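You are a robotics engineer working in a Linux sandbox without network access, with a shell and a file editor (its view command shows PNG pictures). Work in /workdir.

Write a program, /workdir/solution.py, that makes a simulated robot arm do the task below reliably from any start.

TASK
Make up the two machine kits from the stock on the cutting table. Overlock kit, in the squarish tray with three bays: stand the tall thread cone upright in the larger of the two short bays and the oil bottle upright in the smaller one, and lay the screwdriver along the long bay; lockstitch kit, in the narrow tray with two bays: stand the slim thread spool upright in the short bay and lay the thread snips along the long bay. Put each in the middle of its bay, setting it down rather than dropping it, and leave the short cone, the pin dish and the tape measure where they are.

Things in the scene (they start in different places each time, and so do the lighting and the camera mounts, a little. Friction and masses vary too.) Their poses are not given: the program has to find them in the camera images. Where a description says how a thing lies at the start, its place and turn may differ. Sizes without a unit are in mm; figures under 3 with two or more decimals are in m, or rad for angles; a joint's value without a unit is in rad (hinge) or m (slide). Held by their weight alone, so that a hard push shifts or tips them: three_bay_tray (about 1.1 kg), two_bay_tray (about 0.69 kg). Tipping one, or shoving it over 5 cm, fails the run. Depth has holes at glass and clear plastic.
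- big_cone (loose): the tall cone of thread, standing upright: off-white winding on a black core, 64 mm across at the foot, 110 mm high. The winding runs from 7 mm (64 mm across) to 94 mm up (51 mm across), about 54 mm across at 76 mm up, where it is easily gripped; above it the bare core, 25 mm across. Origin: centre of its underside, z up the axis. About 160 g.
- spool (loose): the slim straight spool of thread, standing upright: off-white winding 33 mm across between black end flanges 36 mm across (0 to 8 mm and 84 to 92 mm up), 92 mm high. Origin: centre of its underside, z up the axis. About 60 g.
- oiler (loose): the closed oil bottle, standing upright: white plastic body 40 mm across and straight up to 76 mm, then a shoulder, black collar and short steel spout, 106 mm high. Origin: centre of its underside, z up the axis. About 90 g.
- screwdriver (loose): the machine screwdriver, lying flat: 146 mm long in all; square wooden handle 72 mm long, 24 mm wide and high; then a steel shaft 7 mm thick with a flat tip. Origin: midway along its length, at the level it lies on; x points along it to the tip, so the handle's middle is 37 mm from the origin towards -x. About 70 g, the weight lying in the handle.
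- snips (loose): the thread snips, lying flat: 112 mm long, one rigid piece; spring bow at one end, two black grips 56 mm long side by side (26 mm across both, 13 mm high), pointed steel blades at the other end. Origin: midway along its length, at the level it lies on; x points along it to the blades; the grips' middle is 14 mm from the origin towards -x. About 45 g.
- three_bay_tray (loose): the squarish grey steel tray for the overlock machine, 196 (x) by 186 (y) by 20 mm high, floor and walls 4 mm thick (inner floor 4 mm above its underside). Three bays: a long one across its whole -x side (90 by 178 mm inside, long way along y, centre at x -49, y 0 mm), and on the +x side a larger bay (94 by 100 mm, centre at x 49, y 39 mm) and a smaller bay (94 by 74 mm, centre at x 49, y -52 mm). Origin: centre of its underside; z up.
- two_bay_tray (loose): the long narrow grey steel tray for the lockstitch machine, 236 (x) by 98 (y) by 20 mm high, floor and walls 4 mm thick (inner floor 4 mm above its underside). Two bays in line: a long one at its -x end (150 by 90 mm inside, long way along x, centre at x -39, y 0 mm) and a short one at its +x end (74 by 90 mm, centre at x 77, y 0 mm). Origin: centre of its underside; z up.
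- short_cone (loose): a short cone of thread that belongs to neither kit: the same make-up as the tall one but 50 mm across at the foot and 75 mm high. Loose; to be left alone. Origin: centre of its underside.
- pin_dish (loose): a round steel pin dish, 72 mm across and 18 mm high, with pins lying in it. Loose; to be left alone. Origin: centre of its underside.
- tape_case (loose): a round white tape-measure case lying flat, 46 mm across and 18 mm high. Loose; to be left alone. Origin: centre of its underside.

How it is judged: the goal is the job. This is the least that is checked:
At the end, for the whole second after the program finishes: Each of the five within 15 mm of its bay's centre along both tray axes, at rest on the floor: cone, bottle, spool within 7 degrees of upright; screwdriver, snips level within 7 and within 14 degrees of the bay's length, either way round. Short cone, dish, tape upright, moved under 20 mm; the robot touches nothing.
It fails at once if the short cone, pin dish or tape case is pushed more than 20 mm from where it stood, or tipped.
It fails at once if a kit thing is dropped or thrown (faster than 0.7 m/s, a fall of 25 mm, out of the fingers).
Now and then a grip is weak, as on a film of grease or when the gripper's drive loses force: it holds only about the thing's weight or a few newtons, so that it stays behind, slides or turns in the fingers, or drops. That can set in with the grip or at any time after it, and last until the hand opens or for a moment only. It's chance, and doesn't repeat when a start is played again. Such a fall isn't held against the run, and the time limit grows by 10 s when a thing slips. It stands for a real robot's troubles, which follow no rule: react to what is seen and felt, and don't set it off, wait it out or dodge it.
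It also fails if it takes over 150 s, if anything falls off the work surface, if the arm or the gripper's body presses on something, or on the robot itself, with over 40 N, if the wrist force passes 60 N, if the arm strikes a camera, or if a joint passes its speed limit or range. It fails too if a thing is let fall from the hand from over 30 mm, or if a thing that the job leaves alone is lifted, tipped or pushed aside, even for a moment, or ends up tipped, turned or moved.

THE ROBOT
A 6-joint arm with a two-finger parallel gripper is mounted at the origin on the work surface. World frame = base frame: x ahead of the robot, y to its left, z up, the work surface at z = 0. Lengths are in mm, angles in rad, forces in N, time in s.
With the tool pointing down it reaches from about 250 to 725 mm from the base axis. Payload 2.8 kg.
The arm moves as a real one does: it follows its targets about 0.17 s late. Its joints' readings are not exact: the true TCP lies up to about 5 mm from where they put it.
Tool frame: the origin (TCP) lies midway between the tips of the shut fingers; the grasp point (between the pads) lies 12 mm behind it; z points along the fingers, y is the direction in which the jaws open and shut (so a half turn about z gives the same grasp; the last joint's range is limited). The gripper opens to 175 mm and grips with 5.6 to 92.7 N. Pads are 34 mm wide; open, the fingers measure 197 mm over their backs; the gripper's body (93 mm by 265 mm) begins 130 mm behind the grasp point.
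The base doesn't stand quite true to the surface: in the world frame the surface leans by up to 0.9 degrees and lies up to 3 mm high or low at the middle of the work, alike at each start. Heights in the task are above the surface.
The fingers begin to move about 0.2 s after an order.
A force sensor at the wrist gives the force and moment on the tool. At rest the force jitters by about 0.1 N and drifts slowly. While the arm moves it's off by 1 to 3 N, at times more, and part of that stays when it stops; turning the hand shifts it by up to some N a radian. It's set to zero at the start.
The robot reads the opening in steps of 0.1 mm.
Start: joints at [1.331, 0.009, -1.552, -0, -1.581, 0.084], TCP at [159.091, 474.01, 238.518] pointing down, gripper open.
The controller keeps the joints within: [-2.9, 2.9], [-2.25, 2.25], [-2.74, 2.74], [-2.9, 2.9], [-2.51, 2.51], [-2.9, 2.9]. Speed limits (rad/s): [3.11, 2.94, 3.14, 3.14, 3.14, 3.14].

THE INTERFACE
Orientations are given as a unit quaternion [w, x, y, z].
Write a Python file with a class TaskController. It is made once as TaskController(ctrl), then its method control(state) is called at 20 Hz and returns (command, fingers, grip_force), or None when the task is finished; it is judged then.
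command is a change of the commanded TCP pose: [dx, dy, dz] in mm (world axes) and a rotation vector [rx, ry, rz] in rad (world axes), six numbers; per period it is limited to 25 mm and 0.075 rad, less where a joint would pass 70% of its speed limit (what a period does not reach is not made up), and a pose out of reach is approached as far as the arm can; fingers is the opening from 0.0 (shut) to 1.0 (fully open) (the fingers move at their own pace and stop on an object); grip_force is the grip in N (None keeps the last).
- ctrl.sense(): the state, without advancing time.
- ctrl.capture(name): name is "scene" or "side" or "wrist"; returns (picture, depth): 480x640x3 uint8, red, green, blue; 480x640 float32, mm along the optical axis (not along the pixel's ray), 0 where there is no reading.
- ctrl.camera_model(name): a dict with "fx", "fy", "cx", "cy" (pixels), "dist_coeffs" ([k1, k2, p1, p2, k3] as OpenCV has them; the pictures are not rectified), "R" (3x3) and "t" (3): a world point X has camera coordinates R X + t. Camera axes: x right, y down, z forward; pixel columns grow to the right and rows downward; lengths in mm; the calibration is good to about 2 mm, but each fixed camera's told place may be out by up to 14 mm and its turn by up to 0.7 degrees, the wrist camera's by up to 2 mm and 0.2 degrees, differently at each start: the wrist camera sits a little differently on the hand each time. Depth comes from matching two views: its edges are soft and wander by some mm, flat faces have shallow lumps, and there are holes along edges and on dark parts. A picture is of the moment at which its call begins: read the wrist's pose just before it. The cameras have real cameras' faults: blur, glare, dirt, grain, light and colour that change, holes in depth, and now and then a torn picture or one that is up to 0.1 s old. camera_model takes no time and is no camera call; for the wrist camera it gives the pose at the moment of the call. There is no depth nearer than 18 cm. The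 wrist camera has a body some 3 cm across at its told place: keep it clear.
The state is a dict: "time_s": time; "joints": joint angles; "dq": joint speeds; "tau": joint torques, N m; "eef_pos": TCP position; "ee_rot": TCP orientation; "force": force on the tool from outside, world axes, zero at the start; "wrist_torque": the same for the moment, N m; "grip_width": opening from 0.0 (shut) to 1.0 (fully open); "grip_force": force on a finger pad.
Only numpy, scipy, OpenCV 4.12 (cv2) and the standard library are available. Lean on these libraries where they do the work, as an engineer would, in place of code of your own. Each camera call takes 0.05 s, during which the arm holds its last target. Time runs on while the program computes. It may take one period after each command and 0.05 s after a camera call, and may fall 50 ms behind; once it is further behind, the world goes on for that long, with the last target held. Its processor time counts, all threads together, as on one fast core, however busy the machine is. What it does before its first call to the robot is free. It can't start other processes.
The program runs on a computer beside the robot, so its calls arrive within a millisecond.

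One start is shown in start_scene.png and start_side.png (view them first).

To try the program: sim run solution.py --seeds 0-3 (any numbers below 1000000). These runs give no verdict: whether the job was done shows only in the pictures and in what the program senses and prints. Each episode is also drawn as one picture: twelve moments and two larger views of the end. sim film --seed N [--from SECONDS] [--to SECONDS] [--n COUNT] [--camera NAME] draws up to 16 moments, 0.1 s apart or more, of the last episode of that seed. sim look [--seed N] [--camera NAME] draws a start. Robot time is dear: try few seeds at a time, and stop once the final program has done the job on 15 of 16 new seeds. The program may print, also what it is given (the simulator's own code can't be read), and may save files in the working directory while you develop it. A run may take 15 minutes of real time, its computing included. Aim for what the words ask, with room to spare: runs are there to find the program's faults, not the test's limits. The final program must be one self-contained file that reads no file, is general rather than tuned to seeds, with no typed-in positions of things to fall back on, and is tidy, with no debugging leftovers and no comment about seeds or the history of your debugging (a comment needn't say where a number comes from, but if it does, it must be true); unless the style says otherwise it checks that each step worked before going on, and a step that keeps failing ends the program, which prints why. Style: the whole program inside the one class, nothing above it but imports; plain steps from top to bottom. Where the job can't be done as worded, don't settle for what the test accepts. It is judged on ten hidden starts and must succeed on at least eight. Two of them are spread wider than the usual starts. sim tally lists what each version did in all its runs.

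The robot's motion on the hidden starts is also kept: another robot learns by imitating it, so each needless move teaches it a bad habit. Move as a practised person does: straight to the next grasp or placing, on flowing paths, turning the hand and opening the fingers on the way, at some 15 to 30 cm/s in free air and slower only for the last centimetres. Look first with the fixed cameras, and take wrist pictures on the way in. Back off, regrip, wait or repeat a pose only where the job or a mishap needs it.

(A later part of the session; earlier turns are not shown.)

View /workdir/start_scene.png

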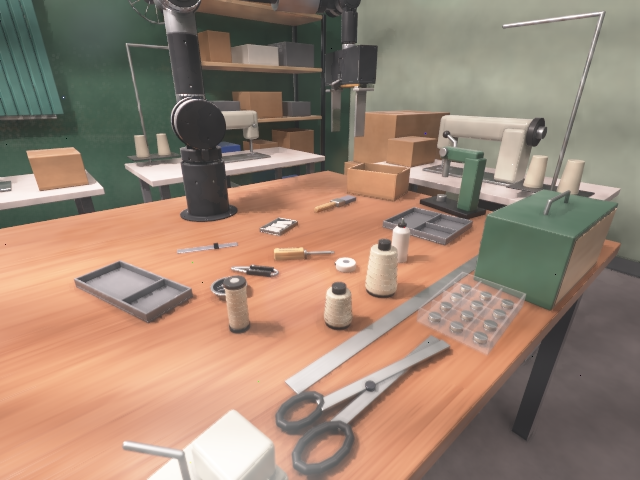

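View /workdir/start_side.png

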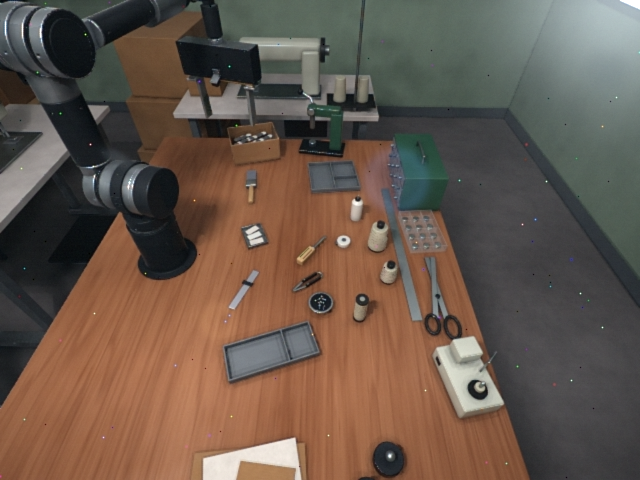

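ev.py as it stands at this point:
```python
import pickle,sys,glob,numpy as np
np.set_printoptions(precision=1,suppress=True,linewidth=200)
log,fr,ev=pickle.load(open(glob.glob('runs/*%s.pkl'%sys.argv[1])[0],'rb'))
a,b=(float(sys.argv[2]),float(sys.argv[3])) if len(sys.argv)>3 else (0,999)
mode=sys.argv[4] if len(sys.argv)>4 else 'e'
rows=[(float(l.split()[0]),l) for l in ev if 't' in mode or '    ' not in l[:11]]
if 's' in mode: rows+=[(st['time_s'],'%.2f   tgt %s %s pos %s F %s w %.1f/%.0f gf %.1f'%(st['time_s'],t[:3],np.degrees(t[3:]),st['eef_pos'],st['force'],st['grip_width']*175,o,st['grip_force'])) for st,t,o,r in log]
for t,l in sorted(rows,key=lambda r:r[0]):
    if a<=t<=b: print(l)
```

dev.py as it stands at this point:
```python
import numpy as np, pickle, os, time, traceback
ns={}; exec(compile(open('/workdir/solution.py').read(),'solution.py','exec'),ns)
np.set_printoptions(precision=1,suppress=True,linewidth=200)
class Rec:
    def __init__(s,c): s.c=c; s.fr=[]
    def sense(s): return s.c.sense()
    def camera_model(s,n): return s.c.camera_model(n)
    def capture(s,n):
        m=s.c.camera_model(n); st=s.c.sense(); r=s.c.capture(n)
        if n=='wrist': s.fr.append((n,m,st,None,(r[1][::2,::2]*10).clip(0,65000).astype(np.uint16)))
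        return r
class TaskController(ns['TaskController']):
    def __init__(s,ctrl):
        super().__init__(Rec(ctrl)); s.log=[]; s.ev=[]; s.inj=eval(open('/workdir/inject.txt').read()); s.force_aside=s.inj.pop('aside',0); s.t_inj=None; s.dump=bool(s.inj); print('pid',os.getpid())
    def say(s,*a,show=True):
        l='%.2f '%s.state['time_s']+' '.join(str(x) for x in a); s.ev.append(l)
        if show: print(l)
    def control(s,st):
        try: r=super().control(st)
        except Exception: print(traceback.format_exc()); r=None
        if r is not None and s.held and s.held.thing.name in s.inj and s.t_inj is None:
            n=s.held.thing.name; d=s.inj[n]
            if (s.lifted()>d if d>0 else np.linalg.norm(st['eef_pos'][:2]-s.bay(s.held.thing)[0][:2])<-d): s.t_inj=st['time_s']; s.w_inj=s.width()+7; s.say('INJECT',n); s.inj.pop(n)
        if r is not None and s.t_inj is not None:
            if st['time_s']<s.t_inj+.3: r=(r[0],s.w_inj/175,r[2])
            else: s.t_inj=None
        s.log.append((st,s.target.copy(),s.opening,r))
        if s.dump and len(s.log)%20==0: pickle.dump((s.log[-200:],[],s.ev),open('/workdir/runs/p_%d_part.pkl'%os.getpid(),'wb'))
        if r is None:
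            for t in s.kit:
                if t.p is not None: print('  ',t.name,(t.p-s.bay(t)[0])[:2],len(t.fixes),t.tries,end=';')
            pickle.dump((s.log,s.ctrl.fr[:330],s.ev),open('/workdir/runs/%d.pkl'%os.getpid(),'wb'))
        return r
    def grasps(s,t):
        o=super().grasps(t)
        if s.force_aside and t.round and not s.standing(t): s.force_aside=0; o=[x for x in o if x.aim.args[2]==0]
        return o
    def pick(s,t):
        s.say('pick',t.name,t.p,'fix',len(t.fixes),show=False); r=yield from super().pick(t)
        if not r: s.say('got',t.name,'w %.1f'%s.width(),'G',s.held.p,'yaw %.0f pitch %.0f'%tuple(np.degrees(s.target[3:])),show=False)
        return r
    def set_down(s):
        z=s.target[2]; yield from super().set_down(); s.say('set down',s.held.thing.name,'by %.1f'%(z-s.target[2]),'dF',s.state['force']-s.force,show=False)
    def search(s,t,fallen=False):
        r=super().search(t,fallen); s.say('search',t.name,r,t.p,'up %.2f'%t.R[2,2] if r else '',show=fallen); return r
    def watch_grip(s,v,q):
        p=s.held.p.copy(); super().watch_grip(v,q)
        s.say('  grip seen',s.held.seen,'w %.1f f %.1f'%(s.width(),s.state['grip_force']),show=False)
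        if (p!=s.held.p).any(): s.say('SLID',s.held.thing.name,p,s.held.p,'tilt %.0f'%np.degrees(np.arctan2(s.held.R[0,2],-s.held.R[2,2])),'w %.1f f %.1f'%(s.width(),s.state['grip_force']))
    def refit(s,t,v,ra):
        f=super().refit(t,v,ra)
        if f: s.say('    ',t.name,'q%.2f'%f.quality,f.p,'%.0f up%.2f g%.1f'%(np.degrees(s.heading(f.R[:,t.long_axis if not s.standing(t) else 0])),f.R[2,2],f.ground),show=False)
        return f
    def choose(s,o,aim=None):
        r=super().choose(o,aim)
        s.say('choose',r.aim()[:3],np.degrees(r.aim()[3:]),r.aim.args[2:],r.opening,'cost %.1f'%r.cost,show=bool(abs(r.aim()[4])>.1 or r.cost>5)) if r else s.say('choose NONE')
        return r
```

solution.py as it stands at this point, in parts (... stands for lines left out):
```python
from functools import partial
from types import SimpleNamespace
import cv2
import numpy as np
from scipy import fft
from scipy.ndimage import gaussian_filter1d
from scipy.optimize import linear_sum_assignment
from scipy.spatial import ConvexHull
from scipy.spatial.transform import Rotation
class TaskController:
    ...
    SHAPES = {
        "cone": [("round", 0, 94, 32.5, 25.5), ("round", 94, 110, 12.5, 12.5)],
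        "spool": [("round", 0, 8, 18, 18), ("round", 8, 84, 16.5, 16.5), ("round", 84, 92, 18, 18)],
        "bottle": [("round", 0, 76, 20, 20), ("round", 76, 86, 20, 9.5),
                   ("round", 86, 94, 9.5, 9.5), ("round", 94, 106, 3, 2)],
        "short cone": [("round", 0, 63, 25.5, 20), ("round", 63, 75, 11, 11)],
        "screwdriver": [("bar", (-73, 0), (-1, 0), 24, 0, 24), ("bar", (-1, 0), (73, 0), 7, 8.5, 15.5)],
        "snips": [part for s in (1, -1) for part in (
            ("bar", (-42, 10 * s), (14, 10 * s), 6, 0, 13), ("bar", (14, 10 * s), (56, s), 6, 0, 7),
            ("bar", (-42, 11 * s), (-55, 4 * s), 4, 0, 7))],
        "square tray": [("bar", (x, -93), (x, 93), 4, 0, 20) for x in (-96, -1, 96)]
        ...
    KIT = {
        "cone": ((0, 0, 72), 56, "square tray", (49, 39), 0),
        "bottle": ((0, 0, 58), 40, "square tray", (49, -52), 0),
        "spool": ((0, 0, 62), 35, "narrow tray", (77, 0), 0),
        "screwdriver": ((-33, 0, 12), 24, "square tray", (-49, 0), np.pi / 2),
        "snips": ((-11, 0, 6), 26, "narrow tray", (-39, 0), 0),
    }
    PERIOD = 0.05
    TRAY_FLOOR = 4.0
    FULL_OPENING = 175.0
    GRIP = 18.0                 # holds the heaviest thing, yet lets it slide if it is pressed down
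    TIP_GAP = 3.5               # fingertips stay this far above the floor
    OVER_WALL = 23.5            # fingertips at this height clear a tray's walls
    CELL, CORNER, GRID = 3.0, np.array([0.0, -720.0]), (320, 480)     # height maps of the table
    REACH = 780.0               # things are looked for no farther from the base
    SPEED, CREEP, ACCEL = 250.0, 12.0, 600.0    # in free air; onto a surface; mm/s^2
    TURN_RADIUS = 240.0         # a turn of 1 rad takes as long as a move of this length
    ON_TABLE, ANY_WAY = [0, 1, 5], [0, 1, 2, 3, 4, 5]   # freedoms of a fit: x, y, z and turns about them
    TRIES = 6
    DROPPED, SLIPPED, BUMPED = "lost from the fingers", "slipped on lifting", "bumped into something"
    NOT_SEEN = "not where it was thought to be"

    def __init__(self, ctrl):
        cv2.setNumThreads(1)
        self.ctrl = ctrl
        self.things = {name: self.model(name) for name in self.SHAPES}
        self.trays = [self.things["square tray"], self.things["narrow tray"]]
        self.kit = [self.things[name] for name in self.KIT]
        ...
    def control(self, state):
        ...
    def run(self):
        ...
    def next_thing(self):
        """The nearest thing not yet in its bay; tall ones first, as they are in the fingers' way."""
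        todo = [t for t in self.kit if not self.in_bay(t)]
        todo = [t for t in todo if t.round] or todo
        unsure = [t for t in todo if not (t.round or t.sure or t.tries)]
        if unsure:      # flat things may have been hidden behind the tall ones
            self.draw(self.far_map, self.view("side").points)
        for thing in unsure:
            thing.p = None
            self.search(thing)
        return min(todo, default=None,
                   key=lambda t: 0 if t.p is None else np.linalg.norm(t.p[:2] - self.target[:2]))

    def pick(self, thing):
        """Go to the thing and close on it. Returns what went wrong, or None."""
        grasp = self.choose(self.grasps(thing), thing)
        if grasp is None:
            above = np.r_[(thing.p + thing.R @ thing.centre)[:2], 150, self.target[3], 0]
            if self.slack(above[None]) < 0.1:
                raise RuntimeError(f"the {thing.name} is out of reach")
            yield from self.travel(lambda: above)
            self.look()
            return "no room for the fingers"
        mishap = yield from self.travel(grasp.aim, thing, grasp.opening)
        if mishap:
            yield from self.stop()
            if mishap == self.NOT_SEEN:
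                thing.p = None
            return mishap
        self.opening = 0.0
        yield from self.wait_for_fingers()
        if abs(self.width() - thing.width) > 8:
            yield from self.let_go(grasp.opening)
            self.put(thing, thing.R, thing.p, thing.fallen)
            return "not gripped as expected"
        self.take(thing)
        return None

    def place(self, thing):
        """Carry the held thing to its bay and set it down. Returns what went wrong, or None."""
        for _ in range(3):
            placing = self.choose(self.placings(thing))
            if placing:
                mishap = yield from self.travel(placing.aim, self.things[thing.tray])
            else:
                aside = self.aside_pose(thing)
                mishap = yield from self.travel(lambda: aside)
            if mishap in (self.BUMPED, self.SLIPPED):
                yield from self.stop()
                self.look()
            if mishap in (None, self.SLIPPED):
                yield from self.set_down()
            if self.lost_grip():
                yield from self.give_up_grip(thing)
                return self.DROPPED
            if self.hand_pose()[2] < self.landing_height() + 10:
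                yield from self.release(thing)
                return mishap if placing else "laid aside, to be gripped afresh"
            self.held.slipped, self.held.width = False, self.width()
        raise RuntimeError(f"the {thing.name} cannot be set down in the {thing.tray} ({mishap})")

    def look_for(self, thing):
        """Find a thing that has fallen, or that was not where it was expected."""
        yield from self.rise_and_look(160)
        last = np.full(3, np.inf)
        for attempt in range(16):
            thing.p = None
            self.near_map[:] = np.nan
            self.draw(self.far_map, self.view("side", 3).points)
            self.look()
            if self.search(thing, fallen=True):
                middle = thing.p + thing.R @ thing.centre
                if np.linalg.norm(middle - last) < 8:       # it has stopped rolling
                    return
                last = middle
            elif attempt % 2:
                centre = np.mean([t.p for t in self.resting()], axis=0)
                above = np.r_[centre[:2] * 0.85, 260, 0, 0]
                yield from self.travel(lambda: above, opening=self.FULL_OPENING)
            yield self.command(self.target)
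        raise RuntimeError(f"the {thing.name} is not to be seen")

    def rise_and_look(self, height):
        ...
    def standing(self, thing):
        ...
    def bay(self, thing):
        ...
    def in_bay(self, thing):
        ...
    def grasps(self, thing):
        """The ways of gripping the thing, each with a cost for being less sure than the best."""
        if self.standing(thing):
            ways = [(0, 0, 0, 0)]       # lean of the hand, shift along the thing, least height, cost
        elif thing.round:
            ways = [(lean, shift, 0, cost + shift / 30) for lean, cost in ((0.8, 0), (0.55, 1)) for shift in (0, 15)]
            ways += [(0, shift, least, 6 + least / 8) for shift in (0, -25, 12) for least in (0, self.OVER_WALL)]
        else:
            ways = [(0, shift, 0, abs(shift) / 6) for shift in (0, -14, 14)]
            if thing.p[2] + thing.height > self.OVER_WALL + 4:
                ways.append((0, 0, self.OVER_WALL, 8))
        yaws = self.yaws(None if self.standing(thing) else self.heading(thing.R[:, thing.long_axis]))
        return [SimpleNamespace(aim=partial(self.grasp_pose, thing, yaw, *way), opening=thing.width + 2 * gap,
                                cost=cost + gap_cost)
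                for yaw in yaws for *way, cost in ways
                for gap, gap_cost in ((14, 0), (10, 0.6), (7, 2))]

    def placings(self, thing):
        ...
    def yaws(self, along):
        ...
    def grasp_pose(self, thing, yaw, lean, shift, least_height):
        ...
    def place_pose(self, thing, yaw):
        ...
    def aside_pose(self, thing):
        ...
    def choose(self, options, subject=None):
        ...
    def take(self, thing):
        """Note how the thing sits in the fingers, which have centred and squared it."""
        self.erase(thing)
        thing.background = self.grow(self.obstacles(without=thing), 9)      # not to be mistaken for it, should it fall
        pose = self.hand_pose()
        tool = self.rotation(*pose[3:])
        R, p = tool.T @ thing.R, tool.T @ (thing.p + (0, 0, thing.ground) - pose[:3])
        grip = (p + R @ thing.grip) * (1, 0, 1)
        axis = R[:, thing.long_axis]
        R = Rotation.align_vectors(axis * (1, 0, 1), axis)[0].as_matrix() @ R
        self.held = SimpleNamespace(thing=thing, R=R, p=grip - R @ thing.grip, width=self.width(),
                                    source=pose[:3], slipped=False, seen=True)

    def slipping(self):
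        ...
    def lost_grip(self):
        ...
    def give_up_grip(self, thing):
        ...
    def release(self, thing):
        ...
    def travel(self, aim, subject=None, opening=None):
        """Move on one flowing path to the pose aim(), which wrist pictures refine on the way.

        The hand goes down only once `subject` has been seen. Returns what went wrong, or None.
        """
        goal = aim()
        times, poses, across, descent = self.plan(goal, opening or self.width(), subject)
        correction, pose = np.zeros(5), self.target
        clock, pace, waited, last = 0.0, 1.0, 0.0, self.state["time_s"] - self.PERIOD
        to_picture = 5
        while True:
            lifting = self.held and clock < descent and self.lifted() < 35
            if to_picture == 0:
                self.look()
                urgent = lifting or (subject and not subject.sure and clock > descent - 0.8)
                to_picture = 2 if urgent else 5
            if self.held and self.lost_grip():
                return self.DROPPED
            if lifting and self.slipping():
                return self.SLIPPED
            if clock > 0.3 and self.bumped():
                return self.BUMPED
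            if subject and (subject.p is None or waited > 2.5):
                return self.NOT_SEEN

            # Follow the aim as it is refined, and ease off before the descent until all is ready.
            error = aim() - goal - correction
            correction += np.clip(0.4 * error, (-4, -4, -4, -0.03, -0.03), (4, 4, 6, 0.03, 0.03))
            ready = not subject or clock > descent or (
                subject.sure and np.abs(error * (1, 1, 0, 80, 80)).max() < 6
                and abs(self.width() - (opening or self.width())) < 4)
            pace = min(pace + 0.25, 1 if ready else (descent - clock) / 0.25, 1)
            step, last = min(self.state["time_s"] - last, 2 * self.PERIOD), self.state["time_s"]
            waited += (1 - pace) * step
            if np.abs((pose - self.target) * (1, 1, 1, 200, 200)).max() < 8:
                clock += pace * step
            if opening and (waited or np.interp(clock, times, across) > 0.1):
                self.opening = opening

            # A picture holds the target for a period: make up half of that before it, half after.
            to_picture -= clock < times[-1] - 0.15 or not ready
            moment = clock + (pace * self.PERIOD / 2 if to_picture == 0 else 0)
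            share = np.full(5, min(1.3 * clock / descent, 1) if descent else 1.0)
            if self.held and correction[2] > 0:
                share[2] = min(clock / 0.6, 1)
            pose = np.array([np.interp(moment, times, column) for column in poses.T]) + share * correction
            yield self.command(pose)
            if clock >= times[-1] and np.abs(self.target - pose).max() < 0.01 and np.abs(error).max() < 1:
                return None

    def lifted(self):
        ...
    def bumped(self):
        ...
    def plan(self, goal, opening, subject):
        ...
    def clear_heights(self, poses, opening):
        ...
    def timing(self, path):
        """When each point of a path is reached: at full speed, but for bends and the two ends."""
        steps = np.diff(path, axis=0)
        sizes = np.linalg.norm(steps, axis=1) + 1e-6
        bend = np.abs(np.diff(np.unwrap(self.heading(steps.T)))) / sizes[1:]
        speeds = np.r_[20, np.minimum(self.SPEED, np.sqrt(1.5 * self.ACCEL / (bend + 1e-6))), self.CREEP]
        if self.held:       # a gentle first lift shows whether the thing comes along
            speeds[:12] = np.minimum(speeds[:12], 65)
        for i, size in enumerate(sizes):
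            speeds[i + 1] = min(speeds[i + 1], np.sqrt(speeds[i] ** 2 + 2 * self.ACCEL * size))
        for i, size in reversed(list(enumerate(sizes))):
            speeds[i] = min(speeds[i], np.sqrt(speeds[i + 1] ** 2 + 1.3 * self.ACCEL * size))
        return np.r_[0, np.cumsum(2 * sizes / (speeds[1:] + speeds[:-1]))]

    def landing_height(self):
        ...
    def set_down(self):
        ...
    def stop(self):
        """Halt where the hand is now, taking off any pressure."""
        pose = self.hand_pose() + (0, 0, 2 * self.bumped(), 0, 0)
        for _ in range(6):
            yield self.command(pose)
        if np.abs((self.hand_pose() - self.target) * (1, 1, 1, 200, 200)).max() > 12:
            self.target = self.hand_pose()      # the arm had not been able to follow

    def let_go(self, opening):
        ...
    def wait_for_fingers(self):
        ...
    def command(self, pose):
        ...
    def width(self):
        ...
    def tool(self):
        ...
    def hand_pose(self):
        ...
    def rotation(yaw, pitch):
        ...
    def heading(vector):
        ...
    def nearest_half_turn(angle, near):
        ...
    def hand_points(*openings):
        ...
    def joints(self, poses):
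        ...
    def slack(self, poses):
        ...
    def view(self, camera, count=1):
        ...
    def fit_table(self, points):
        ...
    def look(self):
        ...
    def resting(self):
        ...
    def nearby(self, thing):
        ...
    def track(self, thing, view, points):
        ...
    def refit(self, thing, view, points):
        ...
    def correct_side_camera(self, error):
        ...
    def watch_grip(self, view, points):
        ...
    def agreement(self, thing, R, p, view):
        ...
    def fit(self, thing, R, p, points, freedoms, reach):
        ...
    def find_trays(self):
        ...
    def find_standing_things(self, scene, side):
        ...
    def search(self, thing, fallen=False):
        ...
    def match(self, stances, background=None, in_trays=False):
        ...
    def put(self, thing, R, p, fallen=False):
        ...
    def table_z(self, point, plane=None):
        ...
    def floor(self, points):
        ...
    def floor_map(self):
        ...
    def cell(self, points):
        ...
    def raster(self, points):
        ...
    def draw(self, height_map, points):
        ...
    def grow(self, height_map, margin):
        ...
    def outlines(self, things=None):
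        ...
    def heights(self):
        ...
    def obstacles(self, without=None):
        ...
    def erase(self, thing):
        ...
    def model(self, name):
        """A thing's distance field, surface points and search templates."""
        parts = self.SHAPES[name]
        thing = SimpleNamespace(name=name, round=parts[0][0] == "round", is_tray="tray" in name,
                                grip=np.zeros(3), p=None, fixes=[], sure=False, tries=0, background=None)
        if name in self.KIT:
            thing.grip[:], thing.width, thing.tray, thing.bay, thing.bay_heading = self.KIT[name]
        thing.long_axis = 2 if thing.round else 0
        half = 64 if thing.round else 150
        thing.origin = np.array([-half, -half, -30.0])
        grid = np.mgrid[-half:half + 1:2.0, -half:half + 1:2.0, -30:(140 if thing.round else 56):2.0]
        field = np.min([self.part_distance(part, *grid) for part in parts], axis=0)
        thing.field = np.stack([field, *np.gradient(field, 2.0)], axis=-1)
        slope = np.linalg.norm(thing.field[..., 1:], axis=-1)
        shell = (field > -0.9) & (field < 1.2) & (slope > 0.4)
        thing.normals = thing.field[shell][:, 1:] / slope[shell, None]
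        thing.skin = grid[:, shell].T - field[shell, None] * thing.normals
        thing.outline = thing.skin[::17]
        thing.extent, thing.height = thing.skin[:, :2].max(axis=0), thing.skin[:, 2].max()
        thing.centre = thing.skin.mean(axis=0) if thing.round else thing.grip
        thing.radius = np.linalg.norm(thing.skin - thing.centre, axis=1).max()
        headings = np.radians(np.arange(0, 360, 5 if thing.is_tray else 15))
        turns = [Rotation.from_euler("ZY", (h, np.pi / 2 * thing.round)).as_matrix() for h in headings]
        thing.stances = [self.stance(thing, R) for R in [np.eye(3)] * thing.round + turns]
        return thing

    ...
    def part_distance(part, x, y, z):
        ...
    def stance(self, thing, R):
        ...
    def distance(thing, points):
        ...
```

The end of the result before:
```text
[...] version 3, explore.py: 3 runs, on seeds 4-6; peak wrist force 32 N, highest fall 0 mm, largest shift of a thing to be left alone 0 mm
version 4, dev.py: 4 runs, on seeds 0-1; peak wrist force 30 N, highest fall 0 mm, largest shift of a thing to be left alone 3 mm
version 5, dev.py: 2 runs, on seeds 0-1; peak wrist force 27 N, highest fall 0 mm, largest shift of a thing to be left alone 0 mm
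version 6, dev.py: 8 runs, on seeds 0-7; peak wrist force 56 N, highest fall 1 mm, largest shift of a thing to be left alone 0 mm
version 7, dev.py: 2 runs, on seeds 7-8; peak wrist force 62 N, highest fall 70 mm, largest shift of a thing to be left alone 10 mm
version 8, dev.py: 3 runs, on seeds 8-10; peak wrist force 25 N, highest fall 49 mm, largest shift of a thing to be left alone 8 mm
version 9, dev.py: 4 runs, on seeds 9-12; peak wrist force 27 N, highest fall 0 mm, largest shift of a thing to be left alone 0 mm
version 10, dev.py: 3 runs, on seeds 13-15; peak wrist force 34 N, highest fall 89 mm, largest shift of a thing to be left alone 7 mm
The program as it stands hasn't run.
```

```bash
cd /workdir && sed -n 262,280p solution.py; ls -t runs | head; sim --help
```

```text
        return self.nearest_half_turn(along, self.target[3]) + np.pi * np.arange(-1, 2)

    def grasp_pose(self, thing, yaw, lean, shift, least_height):
        """Hand pose for a grasp. Leaning towards a fallen thing's top lets the hand stand it up."""
        point, pitch = thing.p + thing.R @ thing.grip, 0.0
        if not self.standing(thing):
            axis = thing.R[:, thing.long_axis]
            point = thing.p + axis * 0.55 * thing.height if thing.round else point
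            point = point + shift * axis
            yaw = self.nearest_half_turn(self.heading(axis), yaw)
            pitch = -lean * np.sign(np.cos(yaw - self.heading(axis)))
        tcp = point + 12 * self.rotation(yaw, pitch)[:, 2]
        tcp[2] = max(tcp[2], least_height, self.floor(tcp[None])[0] + self.TIP_GAP + 17 * abs(np.sin(pitch)))
        return np.r_[tcp[:2], tcp[2] + thing.ground, yaw, pitch]

    def place_pose(self, thing, yaw):
        """Hand pose that has the held thing level, just above the middle of its bay."""
        centre, heading = self.bay(thing)
        R, p = self.held.R, self.held.p
20548.pkl
p_20548_part.pkl
20547.pkl
p_20547_part.pkl
20550.pkl
p_20550_part.pkl
usage: sim [-h] {run,look,film,tally} ...

positional arguments:
  {run,look,film,tally}

options:
  -h, --help            show this help message and exit
```

```bash
cd /workdir && cp solution.py sol_v10.py && python3 - <<'E'
s=open('solution.py').read()
s=s.replace('''        todo = [t for t in self.kit if not self.in_bay(t)]
        todo = [t for t in todo if t.round] or todo
''','''        todo = [t for t in self.kit if not self.in_bay(t)]
        todo = [t for t in todo if not t.hemmed_in] or todo     # clearing the others may make room
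        todo = [t for t in todo if t.round] or todo
''')
s=s.replace('''        if grasp is None:
            above = np.r_[(thing.p + thing.R @ thing.centre)[:2], 150, self.target[3], 0]
            if self.slack(above[None]) < 0.1:
                raise RuntimeError(f"the {thing.name} is out of reach")
            yield from self.travel(lambda: above)
            self.look()
            return "no room for the fingers"
''','''        if grasp is None:
            yield from self.look_closer(thing)
            if thing.p is None:
                return self.NOT_SEEN
            grasp = self.choose(self.grasps(thing), thing)
        thing.hemmed_in = grasp is None
        if thing.hemmed_in:
            return "no room for the fingers"
''')
s=s.replace('''    def look_for(self, thing):
''','''    def look_closer(self, thing):
        """Go over the thing for a sharper view of it and of the room around it."""
        above = np.r_[(thing.p + thing.R @ thing.centre)[:2], 150, self.target[3], 0]
        if self.slack(above[None]) < 0.1:
            raise RuntimeError(f"the {thing.name} is out of reach")
        yield from self.travel(lambda: above)
        self.look()

    def look_for(self, thing):
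''')
s=s.replace("((14, 0), (10, 0.6), (7, 2))]","((14, 0), (10, 0.6), (7, 2), (4, 7))]")
s=s.replace('''                                grip=np.zeros(3), p=None, fixes=[], sure=False, tries=0, background=None)
''','''                                grip=np.zeros(3), p=None, fixes=[], sure=False, tries=0, hemmed_in=False,
                                background=None)
''')
s=s.replace("ways.append((0, 0, self.OVER_WALL, 8))","ways.append((0, 0, self.OVER_WALL, 16))")
open('solution.py','w').write(s)
E
echo "{'snips':150}" > inject.txt; grep -n "cost\|INJECT\|snips" <(python3 ev.py 20550 2>/dev/null) | head -40
```

```text
2:0.25 search snips True [ 474.5 -117.5    0. ] up 1.00
4:0.25 choose [613.5 111.   46. ] [-3.6  0. ] (0, 0, 0) 68 cost 1.2
6:4.56 choose [511.3 239.4  47.9] [-3.6  0.1] () 58 cost 0.4
13:6.06 INJECT bottle
17:6.96 choose [661.   36.1  57.6] [-3.6  0. ] (0, 0, 0) 84 cost 0.4
19:9.66 choose [541.3 325.9  63.1] [-3.6  0.1] () 74 cost 0.4
32:13.26 choose [ 622.9 -191.    50. ] [-3.6  0. ] (0, 0, 0) 63 cost 0.4
34:17.01 choose [ 511.8 -400.9   56.9] [-3.6  0.1] () 53 cost 0.4
44:20.16 search snips True [ 483.5 -117.5    0. ] up 1.00
45:20.16 pick snips [ 483.5 -117.5    0. ] fix 0
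46:20.16 choose [ 474. -123.    7.] [30.  0.] (0, 0, 0) 54 cost 1.1
47:22.88 got snips w 25.8 G [10.6 -0.   4.5] yaw 25 pitch 0
48:22.88 choose [ 389.5 -375.5   16.6] [-6.6  0.1] () 44 cost 1.0
50:23.18 SLID snips [10.6 -0.   4.5] [ 9.9 -0.   8.2] tilt 6 w 25.8 f 17.9
52:23.68 set down snips by -2.1 dF [ 0.1 -0.3 -0.5]
53:23.93 pick snips [ 472.8 -120.9    0. ] fix 0
54:23.93 choose [ 462.9 -125.6    5.6] [25.2  0. ] (0, 0, 0) 54 cost 0.6
55:25.12 got snips w 25.8 G [10.4  0.   4.8] yaw 26 pitch -0
56:25.12 choose [ 389.7 -375.5   16.9] [-6.6  0. ] () 44 cost 1.0
63:26.57 INJECT snips
66:28.77 search snips True [ 403.6 -365.8    4. ] up 1.00
67:29.10 search snips True [ 403.6 -365.8    4. ] up 1.00
68:29.10 pick snips [ 403.6 -365.8    4. ] fix 0
70:29.61 pick snips [ 403.9 -365.2    4.4] fix 1
72:29.76 pick snips [ 402.7 -364.6    4.7] fix 2
74:29.91 pick snips [ 403.3 -364.9    4.8] fix 3
```

```bash
cd /workdir && echo "{'snips':230,'screwdriver':-40}" > inject.txt && time sim run dev.py --seeds 15 2>&1 | tail -40
```

```text
seed 15: stopped at 34.06 s: the force at the wrist passed 60 N (34.06 s, 0.85 s of it while the program computed)
  peaks (forces smoothed over 0.04 s; joint_speed as a share of its limit): {'wrist_N': 63.33, 'joint_speed': 0.3}
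  printed:
    pid 16081
    cone: slipped on lifting
    27.20 INJECT snips
    33.35 INJECT screwdriver
seed 15 drawn, picture: /workdir/pics/film_42_15.png
1 run

real	0m50.951s
user	0m0.016s
sys	0m0.014s
```

View /workdir/pics/film_42_15.png

```bash
cd /workdir && cat ev.py; ls -t runs | head -3; python3 - <<'E'
import pickle,numpy as np
np.set_printoptions(precision=1,suppress=True,linewidth=200)
log,_,ev=pickle.load(open('runs/p_16081_part.pkl','rb'))
print('\n'.join(e for e in ev if float(e.split()[0])>26.5 and 'tray' not in e and 'cone' not in e and 'bottle' not in e and 'spool' not in e))
for st,t,o,r in log[-30:]: print('%.2f'%st['time_s'],st['eef_pos'],t[:3],o,'%.1f'%(st['grip_width']*175),st['force'])
E
sim film --seed 15 --from 32.6 --to 34.06 --n 12 --camera side
```

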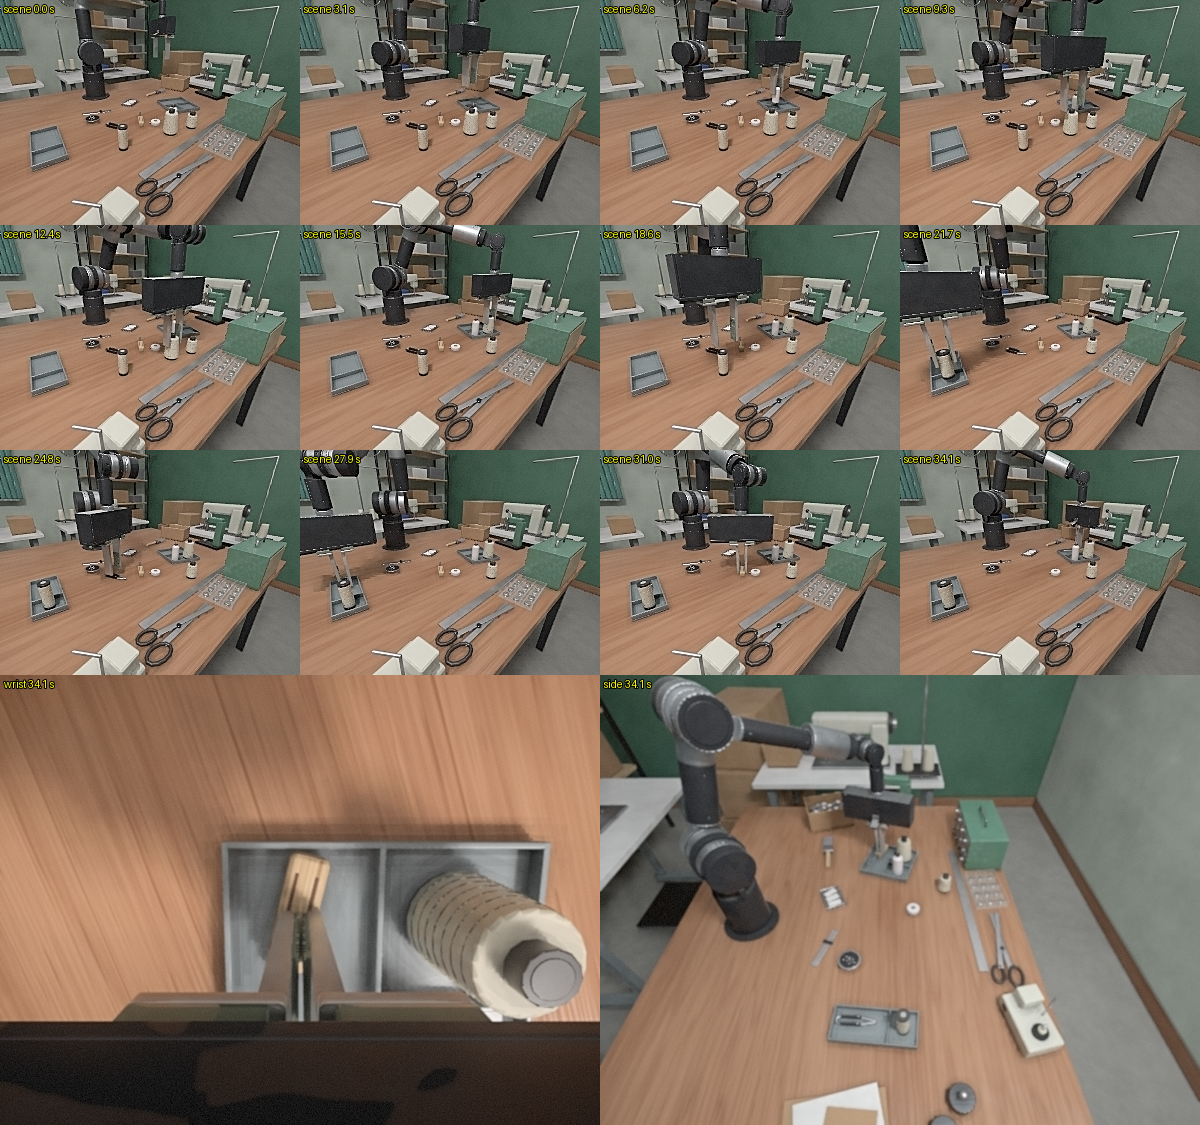

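```text
import pickle,sys,glob,numpy as np
np.set_printoptions(precision=1,suppress=True,linewidth=200)
log,fr,ev=pickle.load(open(glob.glob('runs/*%s.pkl'%sys.argv[1])[0],'rb'))
a,b=(float(sys.argv[2]),float(sys.argv[3])) if len(sys.argv)>3 else (0,999)
mode=sys.argv[4] if len(sys.argv)>4 else 'e'
rows=[(float(l.split()[0]),l) for l in ev if 't' in mode or '    ' not in l[:11]]
if 's' in mode: rows+=[(st['time_s'],'%.2f   tgt %s %s pos %s F %s w %.1f/%.0f gf %.1f'%(st['time_s'],t[:3],np.degrees(t[3:]),st['eef_pos'],st['force'],st['grip_width']*175,o,st['grip_force'])) for st,t,o,r in log]
for t,l in sorted(rows,key=lambda r:r[0]):
    if a<=t<=b: print(l)
p_16081_part.pkl
20548.pkl
p_20548_part.pkl
26.75   grip seen False w 25.8 f 17.9
27.05   grip seen False w 25.8 f 17.9
27.20 INJECT snips
27.35   grip seen False w 25.8 f 17.9
27.85 set down snips by -5.6 dF [-1.9  7.7 37.3]
28.10 pick screwdriver [487.8  12.1   0. ] fix 5
28.10 choose [514.2  -7.7   3.9] [-36.8  -0. ] (0, 0, 0) 44 cost 2.7
28.40      snips q0.99 [ 388.9 -365.9    4. ] -5 up1.00 g6.0
28.70      snips q0.95 [ 388.4 -365.8    4. ] -5 up1.00 g6.0
29.00      snips q0.99 [ 387.  -365.9    4. ] -5 up1.00 g6.0
29.30      snips q1.00 [ 387.  -365.9    4. ] -4 up1.00 g5.8
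29.60      screwdriver q0.90 [490.9  12.2   0. ] 143 up1.00 g1.5
29.90      screwdriver q0.93 [490.5  11.7   0. ] 143 up1.00 g1.0
30.20      screwdriver q0.95 [489.3  12.1   0. ] 144 up1.00 g0.7
30.95 got screwdriver w 24.1 G [-33.3  -0.    4.5] yaw -36 pitch 0
30.95 choose [445.3 352.1   6.6] [71.3  0.1] () 42 cost 2.7
31.25   grip seen True w 24.1 f 17.9
31.40   grip seen True w 24.1 f 17.9
31.55   grip seen True w 24.1 f 17.9
31.70   grip seen True w 24.1 f 17.9
32.00   grip seen True w 24.1 f 17.9
32.30   grip seen True w 24.1 f 17.9
32.60   grip seen True w 24.1 f 17.9
32.90   grip seen True w 24.1 f 17.9
33.20   grip seen True w 24.1 f 17.9
31.50 [515.8  -7.   28.5] [515.2  -2.6  65.1] 0.0 24.1 [ 1.  -2.4 -2. ]
31.60 [515.4  -6.6  40.8] [513.9   3.7  73.8] 0.0 24.1 [ 0.5 -2.2 -0.5]
31.65 [515.9  -5.9  47.9] [511.9  14.1  80.2] 0.0 24.1 [ 0.9 -3.1 -0.9]
31.75 [515.6  -1.5  63. ] [510.1  22.9  83.8] 0.0 24.1 [ 0.7 -2.6  0.5]
31.80 [515.3   2.   69.1] [508.2  32.5  87.1] 0.0 24.1 [ 1.3 -2.8  0.1]
31.85 [514.3   7.2  74.3] [506.3  42.2  90.2] 0.0 24.1 [ 1.7 -2.9  0.1]
31.90 [512.8  14.   78.8] [503.6  56.1  94.7] 0.0 24.1 [ 1.1 -3.8 -0.2]
31.95 [511.1  22.1  82.8] [500.9  69.9  99.2] 0.0 24.1 [ 0.8 -2.7 -0.3]
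32.05 [507.4  40.7  90.1] [498.7  81.  102.8] 0.0 24.1 [ 0.3 -0.7  0.1]
32.10 [505.8  49.3  93.2] [496.8  90.7 106. ] 0.0 24.1 [ 0.9 -2.1  0.1]
32.15 [503.8  58.3  96.2] [494.9 100.4 109.1] 0.0 24.1 [ 1.  -2.   0.2]
32.20 [501.8  68.1  99.4] [492.1 114.3 113.6] 0.0 24.1 [ 0.8 -2.9  0.1]
32.25 [499.9  78.1 102.7] [489.8 128.7 118.3] 0.0 24.1 [ 1.1 -2.7 -0. ]
32.35 [496.   98.4 109.4] [488.  139.7 121.8] 0.0 24.1 [ 0.7 -0.4 -0. ]
32.40 [494.3 107.3 112.3] [486.2 149.5 124.9] 0.0 24.1 [ 1.3 -2.1 -0.9]
32.45 [492.5 116.6 115.3] [484.5 159.3 128.1] 0.0 24.1 [ 1.  -2.5 -0.9]
32.50 [490.7 126.5 118.5] [481.8 173.3 132.6] 0.0 24.1 [ 1.4 -1.6 -0.2]
32.55 [489.1 136.7 122. ] [479.2 187.2 136.8] 0.0 24.1 [ 1.  -0.9 -0.3]
32.65 [485.9 157.4 129.9] [477.1 198.2 139.5] 0.0 24.1 [ 0.  -0.2  0.2]
32.70 [484.4 166.4 133.3] [475.2 208.1 141. ] 0.0 24.1 [ 0.5 -1.8 -0.6]
32.75 [482.6 175.6 136.4] [473.3 218.1 141.7] 0.0 24.1 [ 0.8 -1.8 -0.7]
32.80 [480.8 185.5 139.2] [470.6 232.  141.7] 0.0 24.1 [ 0.3 -1.1  0.3]
32.85 [479.  195.7 141.5] [467.9 245.9 140.1] 0.0 24.1 [ 0.7 -1.3  0.3]
32.95 [475.2 216.3 144.2] [465.7 257.8 137. ] 0.0 24.1 [0.6 0.5 0.2]
33.00 [473.4 225.2 144.6] [463.8 267.2 132.6] 0.0 24.1 [ 0.7 -0.6  0.3]
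33.05 [471.5 234.5 144.2] [462.1 276.  126.8] 0.0 24.1 [ 0.8 -0.5  1.1]
33.10 [468.8 244.  142.8] [459.6 288.7 116.7] 0.0 24.1 [-0.6 -1.1  1. ]
33.15 [466.3 253.7 140. ] [457.1 301.1 106.2] 0.0 24.1 [-0.7  0.1  1.5]
33.25 [462.5 273.2 130.3] [455.5 309.4  99.1] 0.0 24.1 [0.4 1.8 0.4]
33.30 [460.6 281.3 124.8] [453.9 317.6  92. ] 0.0 24.1 [-0.2 -1.   0.4]
picture: /workdir/pics/part_2_15.png
```

```bash
cd /workdir && sim film --seed 15 --from 33.2 --to 34.06 --n 9 --camera wrist;  sim film --seed 15 --from 27.1 --to 28.0 --n 9 --camera wrist
```

```text
picture: /workdir/pics/part_3_15.png
picture: /workdir/pics/part_4_15.png
```

View /workdir/pics/part_3_15.png

View /workdir/pics/part_4_15.png

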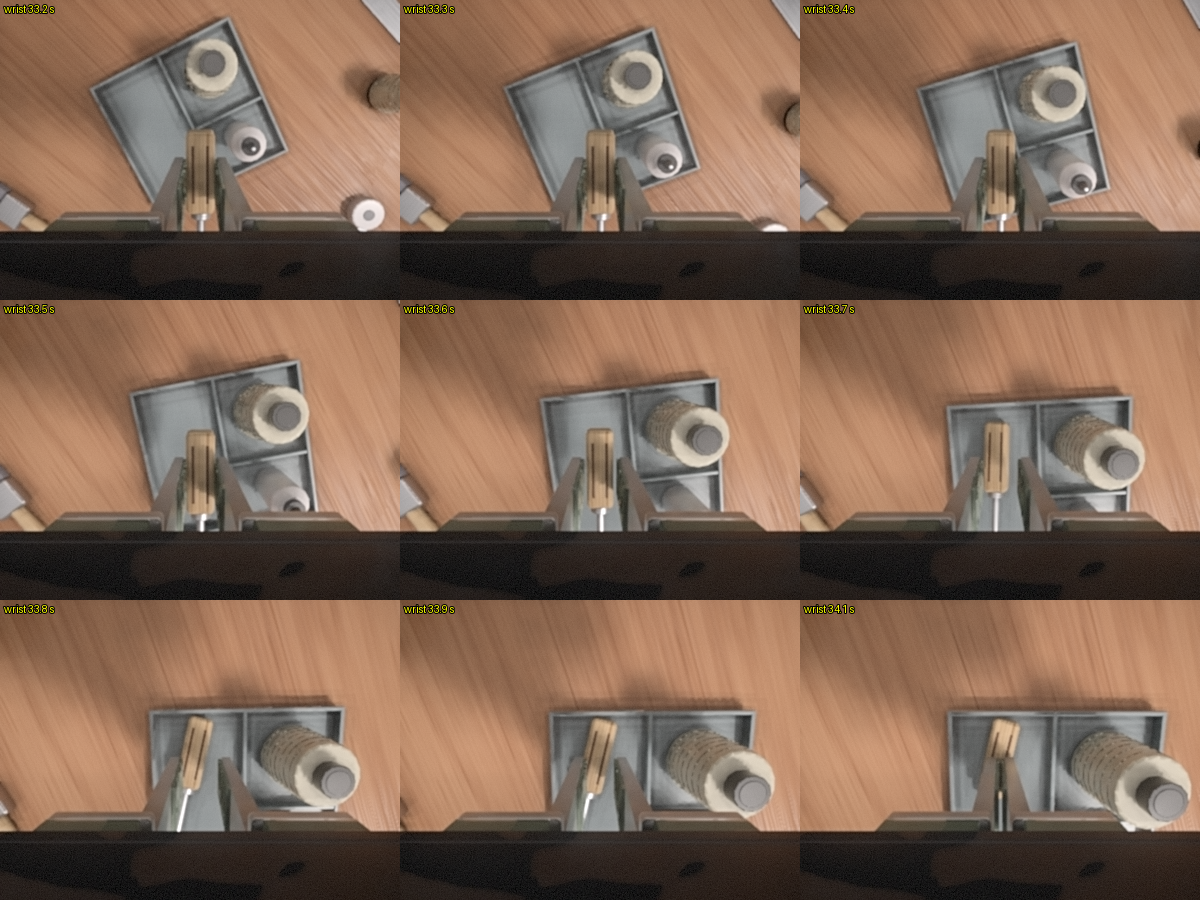

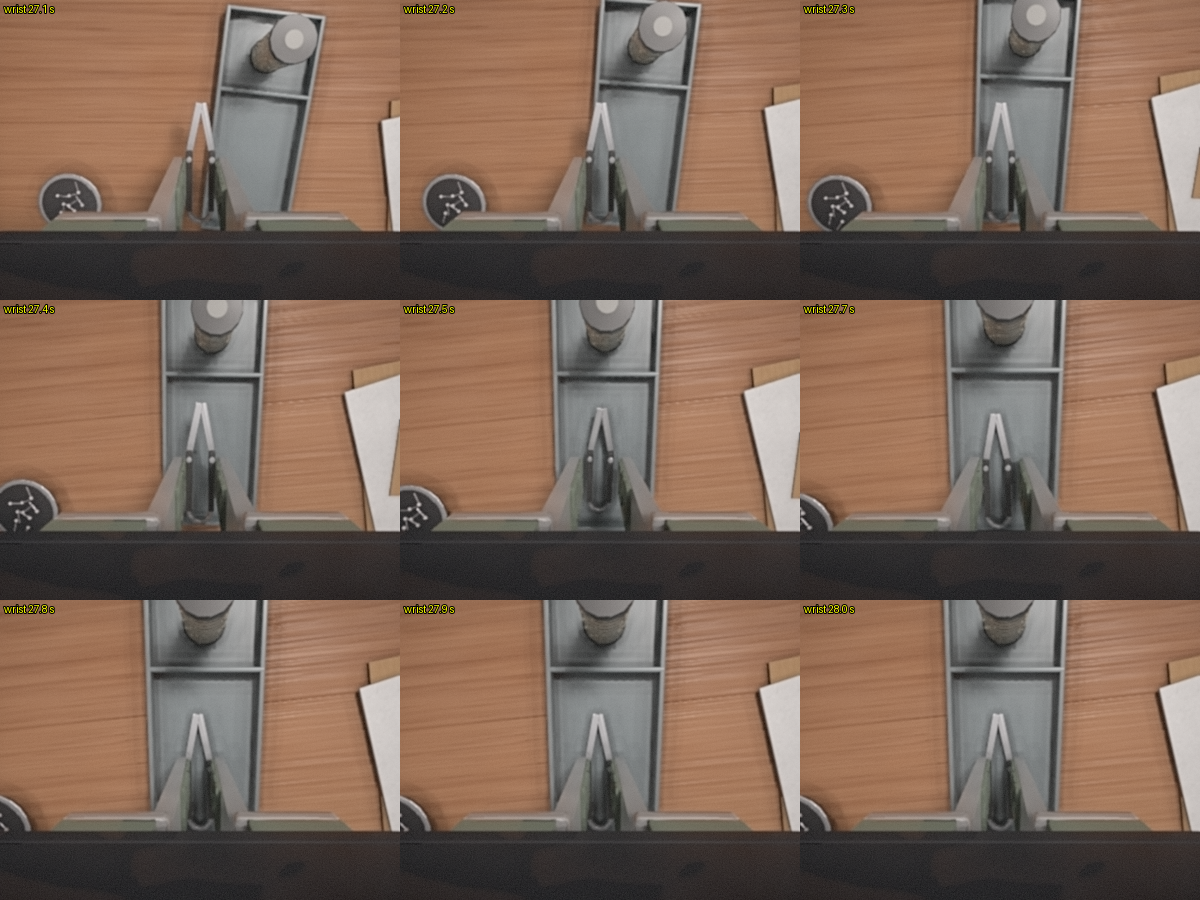

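```bash
cd /workdir && python3 - <<'E'
s=open('solution.py').read()
s=s.replace('''    NOT_SEEN = "not where it was thought to be"
''','''    SHIFTED, NOT_SEEN = "shifted in the fingers", "not where it was thought to be"
''')
s=s.replace('''            if mishap in (self.BUMPED, self.SLIPPED):
                yield from self.stop()
''','''            if mishap in (self.BUMPED, self.SLIPPED, self.SHIFTED):
                yield from self.stop()
''')
s=s.replace('''            self.held.slipped, self.held.width = False, self.width()
''','''            self.held.slipped, self.held.wary, self.held.width = False, True, self.width()
''')
s=s.replace("source=pose[:3], slipped=False, seen=True)","source=pose[:3], slipped=False, wary=False, seen=True)")
s=s.replace('''            if self.held and self.lost_grip():
                return self.DROPPED
            if lifting and self.slipping():
                return self.SLIPPED
''','''            if lifting and self.slipping():
                return self.SLIPPED
            if self.held and self.width() < self.held.width - 2.5:
                return self.SHIFTED
''')
s=s.replace('''            speeds[:12] = np.minimum(speeds[:12], 65)
''','''            speeds[:12] = np.minimum(speeds[:12], 65)
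        if self.held and self.held.wary:    # after a mishap it may hang lower than is thought
            speeds[-30:] = np.minimum(speeds[-30:], 40)
''')
s=s.replace('''        """Halt where the hand is now, taking off any pressure."""
        pose = self.hand_pose() + (0, 0, 2 * self.bumped(), 0, 0)
        for _ in range(6):
            yield self.command(pose)
''','''        """Halt where the hand is now, taking off any pressure, until arm and fingers are still."""
        pose = self.hand_pose() + (0, 0, 2 * self.bumped(), 0, 0)
        for period in range(30):
            before = self.width()
            yield self.command(pose)
            if period >= 5 and abs(self.width() - before) < 0.3:
                break
''')
open('solution.py','w').write(s)
d=open('dev.py').read()
d=d.replace("s.w_inj=s.width()+7","s.w_inj=s.width()+2").replace("s.t_inj+.3","s.t_inj+.14")
open('dev.py','w').write(d)
E
sed -n 165,192p solution.py; time sim run dev.py --seeds 15 2>&1 | tail -40
```

```text
        for _ in range(3):
            placing = self.choose(self.placings(thing))
            if placing:
                mishap = yield from self.travel(placing.aim, self.things[thing.tray])
            else:
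                aside = self.aside_pose(thing)
                mishap = yield from self.travel(lambda: aside)
            if mishap in (self.BUMPED, self.SLIPPED, self.SHIFTED):
                yield from self.stop()
                self.look()
            if mishap in (None, self.SLIPPED):
                yield from self.set_down()
            if self.lost_grip():
                yield from self.give_up_grip(thing)
                return self.DROPPED
            if self.hand_pose()[2] < self.landing_height() + 10:
                yield from self.release(thing)
                return mishap if placing else "laid aside, to be gripped afresh"
            self.held.slipped, self.held.wary, self.held.width = False, True, self.width()
        raise RuntimeError(f"the {thing.name} cannot be set down in the {thing.tray} ({mishap})")

    def look_closer(self, thing):
        """Go over the thing for a sharper view of it and of the room around it."""
        above = np.r_[(thing.p + thing.R @ thing.centre)[:2], 150, self.target[3], 0]
        if self.slack(above[None]) < 0.1:
            raise RuntimeError(f"the {thing.name} is out of reach")
        yield from self.travel(lambda: above)
        self.look()
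seed 15: ran (50.56 s, 1.16 s of it while the program computed)
  peaks (forces smoothed over 0.04 s; joint_speed as a share of its limit): {'wrist_N': 22.88, 'joint_speed': 0.27}
  printed:
    pid 23012
    23.52 SLID snips [10.5 -0.   4.5] [11. -0.  6.] tilt -5 w 25.8 f 18.0
    snips: slipped on lifting
    27.32 INJECT snips
    snips: lost from the fingers
    29.62 search snips True [ 394.6 -377.8    4. ] up 1.00
    29.94 search snips True [ 394.6 -377.8    4. ] up 1.00
    snips: slipped on lifting
    32.74 choose [502.8   0.9   3.9] [-36.4  -0. ] (0, 14, 0) 44 cost 8.0
    38.09 INJECT screwdriver
    38.49 SLID screwdriver [-19.1  -0.    4.6] [-19.1  -0.   54.9] tilt 0 w 20.5 f 0.0
    screwdriver: lost from the fingers
    40.19 search screwdriver True [445.5 301.4   4. ] up 1.00
    40.51 search screwdriver True [445.5 301.4   4. ] up 1.00
    40.51 choose [462.  330.   19.5] [60. -0.] (0, 0, 23.5) 44 cost 22.0
    screwdriver: lost from the fingers
    43.16 choose [459.8 330.2  19.6] [63.4 -0. ] (0, 0, 23.5) 52 cost 21.3
    screwdriver: not gripped as expected
    44.71 choose [446.5 322.4   3.6] [62.3 -0. ] (0, 14, 0) 32 cost 14.6
    Both kits are made up.
       cone [2.2 6.1] 5 1;   bottle [4.3 5.3] 5 1;   spool [1.  3.1] 5 1;   screwdriver [-1.9  2.8] 2 4;   snips [-6.6  2.6] 4 3;
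seed 15 drawn, picture: /workdir/pics/film_43_15.png
1 run

real	1m10.931s
user	0m0.020s
sys	0m0.014s
```

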